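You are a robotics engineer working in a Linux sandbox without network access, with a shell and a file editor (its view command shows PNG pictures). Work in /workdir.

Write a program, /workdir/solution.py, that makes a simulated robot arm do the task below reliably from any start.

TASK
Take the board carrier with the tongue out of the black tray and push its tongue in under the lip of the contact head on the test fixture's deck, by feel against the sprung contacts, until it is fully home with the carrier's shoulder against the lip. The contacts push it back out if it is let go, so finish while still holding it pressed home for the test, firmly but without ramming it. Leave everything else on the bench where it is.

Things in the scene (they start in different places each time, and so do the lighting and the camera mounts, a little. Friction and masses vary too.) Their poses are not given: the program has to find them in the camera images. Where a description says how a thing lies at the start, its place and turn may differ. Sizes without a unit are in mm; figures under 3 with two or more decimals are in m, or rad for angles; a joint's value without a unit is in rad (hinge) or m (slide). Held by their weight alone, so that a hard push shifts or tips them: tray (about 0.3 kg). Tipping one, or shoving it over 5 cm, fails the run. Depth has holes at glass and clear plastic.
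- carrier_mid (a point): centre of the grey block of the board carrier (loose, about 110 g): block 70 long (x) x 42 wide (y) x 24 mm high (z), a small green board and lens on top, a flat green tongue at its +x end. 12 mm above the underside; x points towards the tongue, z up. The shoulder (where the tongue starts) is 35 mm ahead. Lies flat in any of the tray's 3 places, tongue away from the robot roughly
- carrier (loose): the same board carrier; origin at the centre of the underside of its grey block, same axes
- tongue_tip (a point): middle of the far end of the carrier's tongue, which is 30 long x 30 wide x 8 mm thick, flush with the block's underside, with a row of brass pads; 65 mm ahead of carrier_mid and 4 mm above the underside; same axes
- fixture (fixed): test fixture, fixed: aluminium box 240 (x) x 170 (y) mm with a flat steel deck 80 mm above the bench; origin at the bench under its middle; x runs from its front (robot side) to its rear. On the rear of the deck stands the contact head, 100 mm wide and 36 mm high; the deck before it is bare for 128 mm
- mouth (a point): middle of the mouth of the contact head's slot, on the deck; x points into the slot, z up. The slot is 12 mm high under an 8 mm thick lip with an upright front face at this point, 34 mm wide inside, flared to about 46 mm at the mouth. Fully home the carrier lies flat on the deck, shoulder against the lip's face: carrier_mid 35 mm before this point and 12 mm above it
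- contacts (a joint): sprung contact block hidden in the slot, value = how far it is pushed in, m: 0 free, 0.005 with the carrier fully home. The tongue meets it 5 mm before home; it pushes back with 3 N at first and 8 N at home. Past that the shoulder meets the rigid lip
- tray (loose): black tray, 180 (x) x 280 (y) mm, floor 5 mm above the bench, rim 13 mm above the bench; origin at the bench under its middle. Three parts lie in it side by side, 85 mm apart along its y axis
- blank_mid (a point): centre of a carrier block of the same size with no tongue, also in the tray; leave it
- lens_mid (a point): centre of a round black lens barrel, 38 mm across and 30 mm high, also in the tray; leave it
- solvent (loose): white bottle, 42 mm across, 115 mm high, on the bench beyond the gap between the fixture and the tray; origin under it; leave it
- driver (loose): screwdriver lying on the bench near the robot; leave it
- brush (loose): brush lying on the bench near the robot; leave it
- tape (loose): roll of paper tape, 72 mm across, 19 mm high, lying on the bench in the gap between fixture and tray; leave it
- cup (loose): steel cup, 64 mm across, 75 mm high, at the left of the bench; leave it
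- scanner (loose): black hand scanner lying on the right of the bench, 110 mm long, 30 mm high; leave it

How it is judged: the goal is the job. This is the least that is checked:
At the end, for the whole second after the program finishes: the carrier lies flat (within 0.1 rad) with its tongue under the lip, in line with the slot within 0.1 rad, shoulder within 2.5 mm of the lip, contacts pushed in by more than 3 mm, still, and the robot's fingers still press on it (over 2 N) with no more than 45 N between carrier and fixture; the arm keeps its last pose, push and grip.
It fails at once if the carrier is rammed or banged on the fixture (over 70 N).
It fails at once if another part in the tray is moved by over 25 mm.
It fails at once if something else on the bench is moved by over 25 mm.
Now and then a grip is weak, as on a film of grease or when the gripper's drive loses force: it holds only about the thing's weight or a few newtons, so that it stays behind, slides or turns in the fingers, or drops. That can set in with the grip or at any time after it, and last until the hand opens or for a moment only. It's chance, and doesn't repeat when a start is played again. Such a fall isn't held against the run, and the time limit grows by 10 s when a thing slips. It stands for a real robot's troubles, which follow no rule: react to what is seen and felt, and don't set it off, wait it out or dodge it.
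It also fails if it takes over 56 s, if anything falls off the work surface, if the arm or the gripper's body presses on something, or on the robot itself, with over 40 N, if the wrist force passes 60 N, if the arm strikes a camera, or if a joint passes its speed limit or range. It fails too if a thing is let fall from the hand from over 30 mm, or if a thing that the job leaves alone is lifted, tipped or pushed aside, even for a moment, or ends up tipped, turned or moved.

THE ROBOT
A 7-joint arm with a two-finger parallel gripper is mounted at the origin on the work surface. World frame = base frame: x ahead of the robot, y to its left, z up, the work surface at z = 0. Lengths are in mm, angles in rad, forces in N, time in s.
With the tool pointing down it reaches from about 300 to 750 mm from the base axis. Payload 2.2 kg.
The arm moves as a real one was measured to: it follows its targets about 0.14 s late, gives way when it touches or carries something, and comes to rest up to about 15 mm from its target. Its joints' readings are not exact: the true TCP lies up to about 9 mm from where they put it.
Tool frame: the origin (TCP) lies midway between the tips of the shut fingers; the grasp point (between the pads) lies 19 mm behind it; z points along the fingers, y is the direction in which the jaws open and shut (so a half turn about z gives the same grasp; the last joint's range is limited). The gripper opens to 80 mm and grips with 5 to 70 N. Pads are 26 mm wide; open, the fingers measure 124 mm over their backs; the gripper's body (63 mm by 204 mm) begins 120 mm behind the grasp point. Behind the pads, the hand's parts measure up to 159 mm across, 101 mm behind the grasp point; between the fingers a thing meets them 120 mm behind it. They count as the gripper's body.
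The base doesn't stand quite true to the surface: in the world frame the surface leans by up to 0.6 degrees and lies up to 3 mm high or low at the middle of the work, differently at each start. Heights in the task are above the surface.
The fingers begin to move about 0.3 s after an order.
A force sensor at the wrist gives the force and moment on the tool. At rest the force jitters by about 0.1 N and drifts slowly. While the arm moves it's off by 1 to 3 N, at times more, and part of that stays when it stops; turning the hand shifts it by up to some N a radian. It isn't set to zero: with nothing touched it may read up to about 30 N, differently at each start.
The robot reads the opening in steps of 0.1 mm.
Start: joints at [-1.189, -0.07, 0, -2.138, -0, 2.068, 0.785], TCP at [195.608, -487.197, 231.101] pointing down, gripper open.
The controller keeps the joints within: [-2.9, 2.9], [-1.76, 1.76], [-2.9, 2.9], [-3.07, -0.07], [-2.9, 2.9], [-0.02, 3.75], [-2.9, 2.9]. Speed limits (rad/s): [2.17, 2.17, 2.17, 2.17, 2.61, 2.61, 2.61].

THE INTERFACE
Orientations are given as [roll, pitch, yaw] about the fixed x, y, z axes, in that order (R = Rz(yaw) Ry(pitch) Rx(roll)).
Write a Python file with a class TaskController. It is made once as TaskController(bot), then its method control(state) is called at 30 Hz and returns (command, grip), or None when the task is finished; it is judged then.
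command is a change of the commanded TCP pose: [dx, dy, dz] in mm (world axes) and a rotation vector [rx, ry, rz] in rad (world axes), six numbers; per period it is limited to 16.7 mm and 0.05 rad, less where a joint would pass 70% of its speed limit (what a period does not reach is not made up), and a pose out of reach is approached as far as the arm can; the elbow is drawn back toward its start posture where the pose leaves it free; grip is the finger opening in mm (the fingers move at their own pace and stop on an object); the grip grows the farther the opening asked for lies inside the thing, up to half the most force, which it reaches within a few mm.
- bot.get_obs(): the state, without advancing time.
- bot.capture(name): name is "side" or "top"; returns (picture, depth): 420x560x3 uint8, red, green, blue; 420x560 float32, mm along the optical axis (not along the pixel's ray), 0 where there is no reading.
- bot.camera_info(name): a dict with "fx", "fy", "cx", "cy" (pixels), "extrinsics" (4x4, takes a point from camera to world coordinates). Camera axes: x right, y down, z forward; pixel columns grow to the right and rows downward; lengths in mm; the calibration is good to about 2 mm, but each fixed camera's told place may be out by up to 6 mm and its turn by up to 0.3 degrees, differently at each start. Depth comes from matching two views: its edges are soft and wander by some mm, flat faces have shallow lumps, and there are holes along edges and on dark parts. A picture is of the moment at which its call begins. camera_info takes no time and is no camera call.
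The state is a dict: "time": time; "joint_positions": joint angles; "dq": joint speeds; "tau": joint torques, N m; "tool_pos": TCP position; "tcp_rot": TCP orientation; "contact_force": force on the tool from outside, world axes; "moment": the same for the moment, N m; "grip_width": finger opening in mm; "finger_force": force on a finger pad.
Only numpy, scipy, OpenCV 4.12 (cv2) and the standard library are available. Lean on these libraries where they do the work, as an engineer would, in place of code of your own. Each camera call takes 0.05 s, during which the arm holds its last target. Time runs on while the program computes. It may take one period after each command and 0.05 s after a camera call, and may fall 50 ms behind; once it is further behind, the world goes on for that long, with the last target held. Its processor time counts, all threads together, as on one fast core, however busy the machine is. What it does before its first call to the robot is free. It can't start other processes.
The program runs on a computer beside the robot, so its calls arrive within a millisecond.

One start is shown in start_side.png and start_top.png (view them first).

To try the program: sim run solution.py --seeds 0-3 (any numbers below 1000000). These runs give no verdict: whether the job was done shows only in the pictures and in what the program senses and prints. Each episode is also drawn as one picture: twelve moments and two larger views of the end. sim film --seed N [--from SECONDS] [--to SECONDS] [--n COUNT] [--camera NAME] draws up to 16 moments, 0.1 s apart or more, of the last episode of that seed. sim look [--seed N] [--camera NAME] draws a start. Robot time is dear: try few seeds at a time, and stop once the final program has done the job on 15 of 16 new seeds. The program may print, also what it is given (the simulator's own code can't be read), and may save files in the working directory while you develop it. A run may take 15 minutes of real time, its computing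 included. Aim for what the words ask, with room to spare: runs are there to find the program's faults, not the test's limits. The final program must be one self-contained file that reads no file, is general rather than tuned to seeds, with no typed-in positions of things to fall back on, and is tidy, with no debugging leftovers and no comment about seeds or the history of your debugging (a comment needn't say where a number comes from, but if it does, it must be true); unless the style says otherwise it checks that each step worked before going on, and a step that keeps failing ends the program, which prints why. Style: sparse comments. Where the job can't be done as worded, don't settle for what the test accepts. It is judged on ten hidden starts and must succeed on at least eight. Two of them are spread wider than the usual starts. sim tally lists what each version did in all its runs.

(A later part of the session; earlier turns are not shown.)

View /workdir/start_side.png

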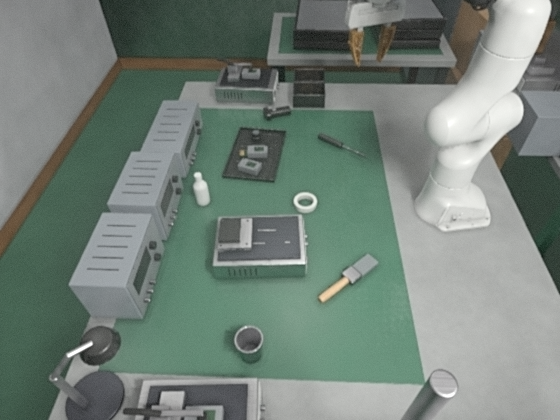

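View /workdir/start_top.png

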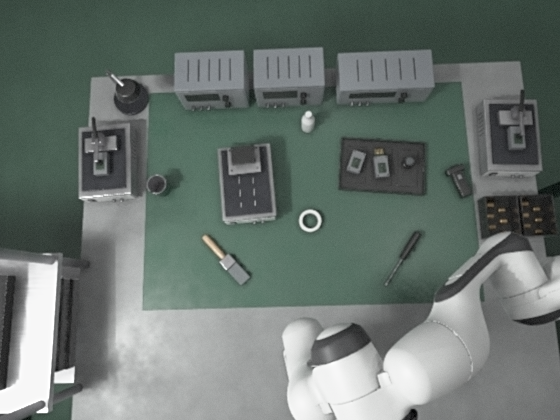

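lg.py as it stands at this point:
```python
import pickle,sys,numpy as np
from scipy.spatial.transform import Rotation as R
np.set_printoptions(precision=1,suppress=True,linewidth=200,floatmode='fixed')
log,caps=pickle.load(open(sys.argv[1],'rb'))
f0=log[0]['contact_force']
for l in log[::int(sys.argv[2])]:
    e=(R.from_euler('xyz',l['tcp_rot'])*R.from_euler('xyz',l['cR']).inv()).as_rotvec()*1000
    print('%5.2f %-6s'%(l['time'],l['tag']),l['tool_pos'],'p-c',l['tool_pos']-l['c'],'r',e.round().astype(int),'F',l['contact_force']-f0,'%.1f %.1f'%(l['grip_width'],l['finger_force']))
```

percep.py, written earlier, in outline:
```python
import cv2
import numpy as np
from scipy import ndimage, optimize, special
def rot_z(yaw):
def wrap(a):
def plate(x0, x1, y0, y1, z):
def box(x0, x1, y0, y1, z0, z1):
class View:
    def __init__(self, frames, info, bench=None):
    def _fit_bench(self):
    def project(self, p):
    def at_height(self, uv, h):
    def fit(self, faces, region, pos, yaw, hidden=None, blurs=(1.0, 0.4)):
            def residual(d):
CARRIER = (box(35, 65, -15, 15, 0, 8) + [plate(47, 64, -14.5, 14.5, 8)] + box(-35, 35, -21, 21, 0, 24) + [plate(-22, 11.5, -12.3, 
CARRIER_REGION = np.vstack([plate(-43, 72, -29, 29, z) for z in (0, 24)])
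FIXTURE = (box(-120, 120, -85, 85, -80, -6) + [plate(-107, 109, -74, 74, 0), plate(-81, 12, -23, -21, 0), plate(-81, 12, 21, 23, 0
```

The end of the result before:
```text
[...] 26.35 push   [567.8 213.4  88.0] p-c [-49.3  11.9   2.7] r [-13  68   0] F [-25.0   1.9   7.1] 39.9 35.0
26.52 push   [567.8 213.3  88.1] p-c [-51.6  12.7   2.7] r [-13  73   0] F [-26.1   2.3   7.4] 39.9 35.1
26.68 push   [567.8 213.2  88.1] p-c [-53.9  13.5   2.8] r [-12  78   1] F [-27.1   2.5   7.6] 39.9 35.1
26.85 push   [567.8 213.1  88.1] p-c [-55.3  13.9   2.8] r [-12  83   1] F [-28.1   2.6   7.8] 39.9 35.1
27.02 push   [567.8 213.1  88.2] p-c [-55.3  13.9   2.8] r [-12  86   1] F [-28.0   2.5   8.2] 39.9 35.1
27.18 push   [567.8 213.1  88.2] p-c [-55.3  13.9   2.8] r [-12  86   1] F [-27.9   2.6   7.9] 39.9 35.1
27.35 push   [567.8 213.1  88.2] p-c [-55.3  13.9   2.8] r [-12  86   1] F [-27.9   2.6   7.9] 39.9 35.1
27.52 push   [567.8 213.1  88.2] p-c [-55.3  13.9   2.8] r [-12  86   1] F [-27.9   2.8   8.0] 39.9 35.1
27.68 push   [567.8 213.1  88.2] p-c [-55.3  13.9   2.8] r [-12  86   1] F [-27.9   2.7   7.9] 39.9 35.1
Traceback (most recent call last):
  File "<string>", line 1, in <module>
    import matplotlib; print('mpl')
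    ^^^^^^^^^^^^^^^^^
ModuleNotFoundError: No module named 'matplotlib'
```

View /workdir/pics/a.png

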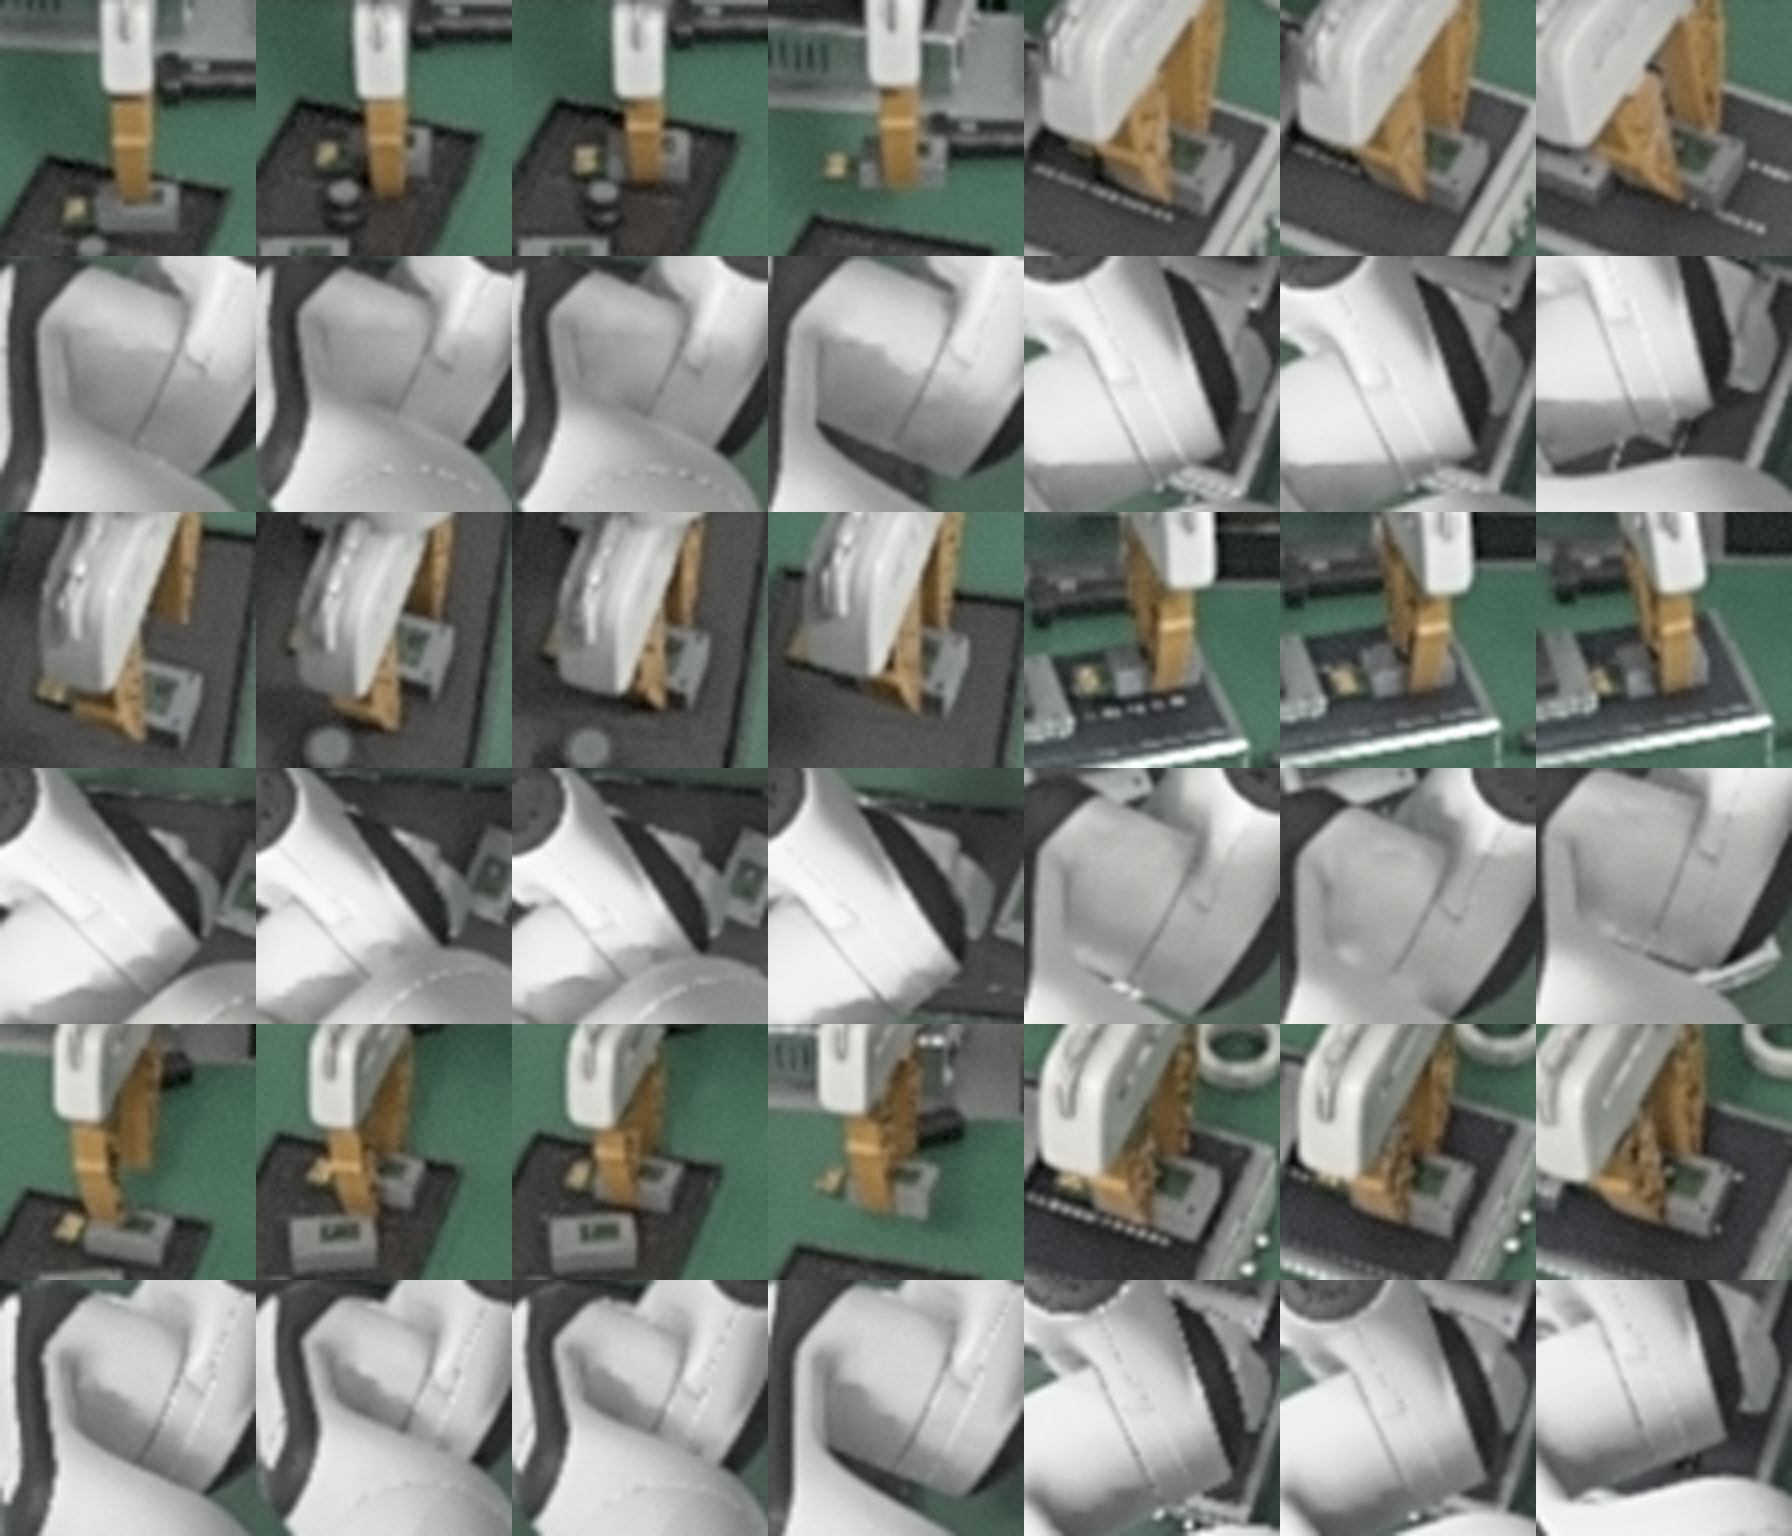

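```bash
cd /workdir; for f in 192 189; do python3 lg.py data/exp$f.pkl 10 | grep -E "down|up|grip|push" ; echo; done
cat > v5.py <<'E'
from percep import *
import pickle,glob
rows=[]
for f in ('198','192','189'):
    log,caps=pickle.load(open(f'data/exp{f}.pkl','rb'));r=[]
    for t in('start','hover','home'):
        n='side';d=caps[t];V=View(d[n],d[n+'_i'],np.zeros(3));u,v=V.project(d['st']['tool_pos']+[0,0,45]).astype(int);v=max(v,36)
        r.append(cv2.resize(V.rgb[v-36:v+36,u-36:u+36],None,fx=8,fy=8,interpolation=cv2.INTER_CUBIC))
    rows.append(np.hstack(r))
cv2.imwrite('pics/a.png',np.vstack(rows)[...,::-1].clip(0,255).astype('u1'))
E
python3 v5.py
```

View /workdir/pics/a.png

```text
 5.98 down   [468.8 349.1  60.5] p-c [-16.9 -64.8   3.2] r [-1 -1  8] F [1.6 4.4 0.0] 80.0 0.0
 6.32 down   [468.4 348.5  59.3] p-c [-17.4 -65.4  11.0] r [-5 -1  2] F [ 1.7  4.7 -0.3] 72.1 0.0
 6.65 down   [468.4 347.3  57.1] p-c [-17.4 -66.6  18.8] r [-11  -2  -3] F [2.4 4.6 0.3] 72.0 0.0
 6.98 down   [468.1 347.2  47.2] p-c [-17.6 -66.7  19.0] r [-12  -2  -6] F [2.4 4.5 0.1] 72.0 0.0
 7.32 down   [468.1 347.4  36.9] p-c [-17.6 -66.5  18.6] r [-12  -2  -8] F [2.0 4.2 0.2] 72.0 0.0
 7.65 down   [468.1 347.5  27.0] p-c [-17.6 -66.4  18.8] r [-12  -2  -8] F [2.3 4.1 0.1] 72.0 0.0
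 7.98 down   [468.1 347.6  17.0] p-c [-17.7 -66.3  18.8] r [-11  -1  -8] F [2.4 4.4 0.5] 72.0 0.0
 8.32 down   [467.9 347.6   7.0] p-c [-17.8 -66.3  18.8] r [-11  -1  -8] F [1.9 4.1 0.7] 72.0 0.4
 8.65 down   [468.2 347.8   6.0] p-c [-17.6 -66.1  18.8] r [-10  -2  -6] F [-0.2  2.5  8.7] 72.0 4.3
 9.18 up     [468.2 347.8   6.0] p-c [-17.5 -66.0  17.5] r [-16  -2 -12] F [-0.1  2.1  8.8] 72.0 4.3
 9.52 up     [468.7 347.8   6.1] p-c [-16.8 -66.1  14.4] r [-20   2 -11] F [0.2 2.3 6.1] 72.0 3.0
 9.85 up     [469.4 348.4   6.0] p-c [-15.3 -65.2  11.3] r [-17   5  -9] F [0.4 2.7 5.0] 72.0 2.4
10.18 up     [469.4 348.4   6.2] p-c [-14.3 -64.7   8.3] r [-15   6 -10] F [1.3 3.3 3.3] 72.0 1.5
10.52 grip   [469.4 348.5   6.2] p-c [-14.1 -64.5   7.7] r [-14   5  -9] F [1.7 3.4 2.3] 72.0 1.1
10.85 grip   [469.6 349.4   6.3] p-c [-13.9 -63.6   7.8] r [-12   2  -8] F [2.2 4.1 2.1] 49.7 1.2
11.18 grip   [469.8 349.3   6.3] p-c [-13.7 -63.7   7.8] r [-12   2  -8] F [2.3 4.0 1.9] 40.1 35.2
18.12 down   [ 488.7 -253.4  102.7] p-c [-16.7 -61.0   8.9] r [15 10 11] F [ 1.6  7.5 -1.1] 40.0 34.9
18.45 down   [ 487.3 -252.3   99.1] p-c [-18.0 -59.9  11.9] r [15  7 11] F [ 0.9  7.5 -1.2] 40.0 34.9
18.78 down   [ 485.8 -251.3   95.1] p-c [-19.6 -58.9  14.6] r [15  5 11] F [ 1.0  7.6 -1.2] 40.0 34.9
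19.12 down   [ 485.4 -251.0   89.0] p-c [-20.0 -58.7  15.1] r [15  5 11] F [ 1.2  7.2 -1.5] 40.0 34.9
19.45 down   [ 485.5 -251.2   82.3] p-c [-19.8 -58.8  14.4] r [14  5 11] F [-0.5  8.0  6.5] 40.0 36.3
19.78 down   [ 485.7 -251.3   82.2] p-c [-19.7 -58.9  14.4] r [14  5 11] F [-0.6  8.2  6.2] 40.0 36.4
20.32 push   [ 485.7 -251.3   82.2] p-c [-22.5 -59.8  14.3] r [13  5 11] F [-1.1  7.9  6.3] 40.0 36.4
20.65 push   [ 486.2 -251.1   82.3] p-c [-26.8 -61.2  14.4] r [11  5 10] F [-0.4  6.2  3.6] 40.0 36.1
20.98 push   [ 489.5 -247.4   82.4] p-c [-28.2 -59.0  14.5] r [10  1 11] F [0.9 6.9 1.1] 40.0 35.3
21.32 push   [ 494.3 -244.9   82.4] p-c [-28.2 -58.0  14.6] r [10 -1 11] F [0.3 7.2 1.5] 40.0 35.2
21.65 push   [ 499.6 -243.5   82.5] p-c [-27.7 -58.2  14.6] r [ 9 -4 12] F [-1.4  7.3  3.2] 40.0 35.1
21.98 push   [ 499.6 -243.5   82.4] p-c [-32.3 -59.7  14.5] r [ 8  1 12] F [-2.8  6.8  2.9] 40.0 35.4
22.32 push   [ 499.8 -243.5   82.3] p-c [-37.0 -61.3  14.4] r [ 8  9 12] F [-4.5  6.3  3.4] 40.0 36.0
22.65 push   [ 499.9 -243.6   82.4] p-c [-41.6 -62.9  14.5] r [ 7 16 11] F [-6.7  6.0  4.1] 40.0 35.9
22.98 push   [ 500.1 -243.7   82.5] p-c [-46.2 -64.6  14.6] r [ 7 24 12] F [-8.2  5.7  4.7] 40.0 35.8
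23.32 push   [ 500.2 -243.8   82.5] p-c [-50.8 -66.2  14.6] r [ 7 32 12] F [-10.0   5.2   5.1] 40.0 35.8
23.65 push   [ 500.4 -243.9   82.6] p-c [-55.4 -67.9  14.7] r [ 6 40 13] F [-11.9   4.8   5.6] 40.0 35.9
23.98 push   [ 500.5 -244.0   82.7] p-c [-60.0 -69.5  14.8] r [ 6 48 14] F [-13.3   4.6   5.9] 39.9 35.9
24.32 push   [ 500.6 -244.1   82.8] p-c [-64.6 -71.2  14.9] r [ 6 56 14] F [-15.3   3.7   6.4] 39.9 35.9
24.65 push   [ 500.8 -244.3   82.9] p-c [-69.2 -72.8  15.1] r [ 6 64 15] F [-16.9   3.8   6.8] 39.9 36.0
24.98 push   [ 500.9 -244.4   83.1] p-c [-73.9 -74.5  15.2] r [ 6 73 16] F [-18.5   3.2   7.3] 39.9 35.8
25.32 push   [ 501.1 -244.5   83.3] p-c [-78.5 -76.2  15.4] r [ 6 81 17] F [-20.1   3.0   8.1] 39.9 35.8
25.65 push   [ 501.2 -244.7   83.5] p-c [-83.1 -77.9  15.6] r [ 6 90 18] F [-21.9   2.6   8.2] 39.9 35.6
25.98 push   [ 501.3 -244.8   83.6] p-c [-84.0 -78.3  15.7] r [ 7 97 19] F [-22.5   2.6   8.6] 39.9 35.6
26.32 push   [ 501.3 -244.8   83.6] p-c [-84.0 -78.3  15.8] r [ 7 97 19] F [-22.5   2.5   8.7] 39.9 35.6
26.65 push   [ 501.3 -244.8   83.6] p-c [-84.0 -78.3  15.8] r [ 7 97 19] F [-22.5   2.5   8.7] 39.9 35.6

 5.78 down   [ 557.4 -237.7   64.6] p-c [-5.6  0.3 -0.8] r [-11   4  -7] F [0.0 1.7 0.2] 80.0 0.0
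 6.11 down   [ 556.5 -237.3   62.2] p-c [-6.5  0.7  5.8] r [-10   8  -7] F [-0.1  1.9  0.2] 72.1 0.0
 6.44 down   [ 556.2 -237.0   51.9] p-c [-6.8  1.0  5.4] r [-8 11 -7] F [0.0 1.9 0.2] 72.0 0.0
 6.78 down   [ 556.6 -237.1   41.8] p-c [-6.4  0.9  5.4] r [-7 11 -7] F [ 0.3  1.9 -0.2] 72.0 0.0
 7.11 down   [ 556.9 -237.1   32.1] p-c [-6.0  0.9  5.6] r [-7 11 -7] F [0.1 1.8 0.3] 72.0 0.0
 7.44 down   [ 557.1 -237.0   22.2] p-c [-5.9  1.0  5.7] r [-6 11 -7] F [-0.0  1.5  0.1] 72.0 0.0
 7.78 down   [ 557.1 -236.8   12.2] p-c [-5.9  1.1  5.8] r [-6 11 -7] F [-0.3  2.2 -0.2] 72.0 0.0
 8.11 down   [ 557.2 -236.8    3.8] p-c [-5.8  1.2  5.4] r [-6 10 -6] F [-2.5  3.0  7.8] 72.0 3.5
 8.44 down   [ 557.4 -236.9    4.0] p-c [-5.6  1.0  5.5] r [-7 10 -6] F [-1.6  2.5  5.3] 72.0 2.6
 8.97 up     [ 557.5 -236.9    4.0] p-c [-5.5  1.0  3.3] r [-4 12 -6] F [-1.8  2.6  5.4] 72.0 2.7
 9.31 up     [ 557.5 -236.9    4.0] p-c [-5.4  1.0  0.1] r [-2 17 -6] F [-2.2  2.7  5.3] 72.0 2.7
 9.64 up     [ 558.5 -237.3    4.2] p-c [-4.0  0.5 -2.8] r [-2 17 -6] F [-1.4  2.1  2.8] 72.0 1.2
 9.97 grip   [ 560.0 -237.9    4.7] p-c [-1.3 -0.6 -4.9] r [-4 13 -7] F [ 0.1  1.3 -0.0] 72.0 0.0
10.31 grip   [ 560.4 -238.0    4.7] p-c [-1.0 -0.7 -4.8] r [-4 12 -7] F [-0.1  1.7 -0.2] 70.9 0.0
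10.64 grip   [ 560.3 -238.6    4.8] p-c [-1.1 -1.2 -4.8] r [-5 12 -7] F [-0.0  1.5 -0.3] 39.9 33.2
10.97 grip   [ 560.3 -238.6    4.8] p-c [-1.1 -1.2 -4.8] r [-5 12 -7] F [-0.0  1.5  0.4] 39.9 35.0
17.91 down   [494.2 236.1 104.2] p-c [-5.0 -3.1  0.9] r [ 5 13 10] F [-0.2  1.4 -1.1] 39.9 35.0
18.24 down   [495.3 236.5  98.3] p-c [-4.0 -2.7  1.7] r [ 4 13 10] F [ 0.5  1.9 -0.9] 39.9 35.0
18.57 down   [496.1 236.8  91.5] p-c [-3.1 -2.3  1.6] r [ 4 13 10] F [ 0.1  2.0 -1.8] 39.9 35.0
18.91 down   [497.0 237.1  85.2] p-c [-2.2 -2.1  1.9] r [ 3 13 10] F [ 0.3  1.8 -1.5] 39.9 35.0
19.24 down   [498.3 237.6  83.7] p-c [-0.9 -1.6  7.1] r [ 3  9 10] F [-0.9  1.2  3.0] 39.9 35.0
19.57 down   [499.3 237.9  83.7] p-c [ 0.0 -1.3  7.7] r [ 3  6 11] F [-1.0  1.4  3.7] 39.9 35.0
20.11 push   [499.5 237.9  83.7] p-c [-1.7 -0.7  7.7] r [ 2  4 12] F [-1.2  1.7  4.1] 39.9 35.0
20.44 push   [501.1 237.1  83.6] p-c [-4.9 -0.1  7.7] r [3 1 9] F [-0.9  2.4  4.3] 39.9 35.0
20.77 push   [503.9 234.9  83.6] p-c [-6.8 -0.8  7.7] r [ 2 -2  4] F [-1.1  2.3  4.4] 39.9 35.0
21.11 push   [509.0 233.3  83.6] p-c [-6.6 -1.1  7.7] r [ 3 -5 -2] F [-1.2  2.3  4.7] 39.9 35.0
21.44 push   [514.3 232.2  83.6] p-c [-6.0 -0.7  7.7] r [ 3 -8 -7] F [-1.3  1.7  4.6] 39.9 35.0
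21.77 push   [518.2 231.5  83.7] p-c [-6.9  0.0  7.7] r [  3  -9 -10] F [-3.0  1.9  5.8] 39.9 35.0
22.11 push   [518.3 231.4  83.7] p-c [-11.6   1.3   7.8] r [ 0 -4 -8] F [-4.8  2.5  6.1] 39.9 35.0
22.44 push   [518.5 231.2  83.8] p-c [-16.2   2.6   7.8] r [-2  3 -6] F [-6.9  2.8  6.6] 39.9 35.0
22.77 push   [518.6 231.1  83.9] p-c [-20.9   3.9   7.9] r [-3 11 -5] F [-8.8  3.2  7.4] 39.9 35.0
23.11 push   [518.7 231.0  83.9] p-c [-25.6   5.2   8.0] r [-3 19 -4] F [-10.7   3.6   8.0] 39.9 35.0
23.44 push   [518.8 230.8  84.0] p-c [-30.3   6.5   8.0] r [-4 28 -3] F [-12.6   4.1   8.7] 39.9 35.1
23.77 push   [518.9 230.7  84.1] p-c [-34.9   7.8   8.1] r [-4 36 -2] F [-14.2   4.5   9.2] 39.9 35.1
24.11 push   [519.0 230.6  84.2] p-c [-39.6   9.1   8.2] r [-5 45 -1] F [-15.8   4.9   9.9] 39.9 35.2
24.44 push   [519.1 230.5  84.2] p-c [-44.3  10.5   8.3] r [-6 53  0] F [-17.5   4.8  10.1] 39.9 35.2
24.77 push   [519.2 230.4  84.4] p-c [-49.0  11.8   8.4] r [-7 62  1] F [-19.3   5.1  10.7] 39.9 35.3
25.11 push   [519.3 230.3  84.5] p-c [-53.7  13.1   8.5] r [-7 71  2] F [-21.0   5.3  10.9] 39.9 35.3
25.44 push   [519.4 230.3  84.6] p-c [-57.9  14.3   8.6] r [-8 80  2] F [-22.9   5.6  11.3] 39.9 35.4
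25.77 push   [519.4 230.2  84.6] p-c [-57.9  14.3   8.7] r [-9 84  3] F [-23.2   5.4  11.7] 39.9 35.4
26.11 push   [519.4 230.2  84.6] p-c [-57.9  14.3   8.7] r [-9 84  3] F [-23.2   5.4  11.7] 39.9 35.4
```

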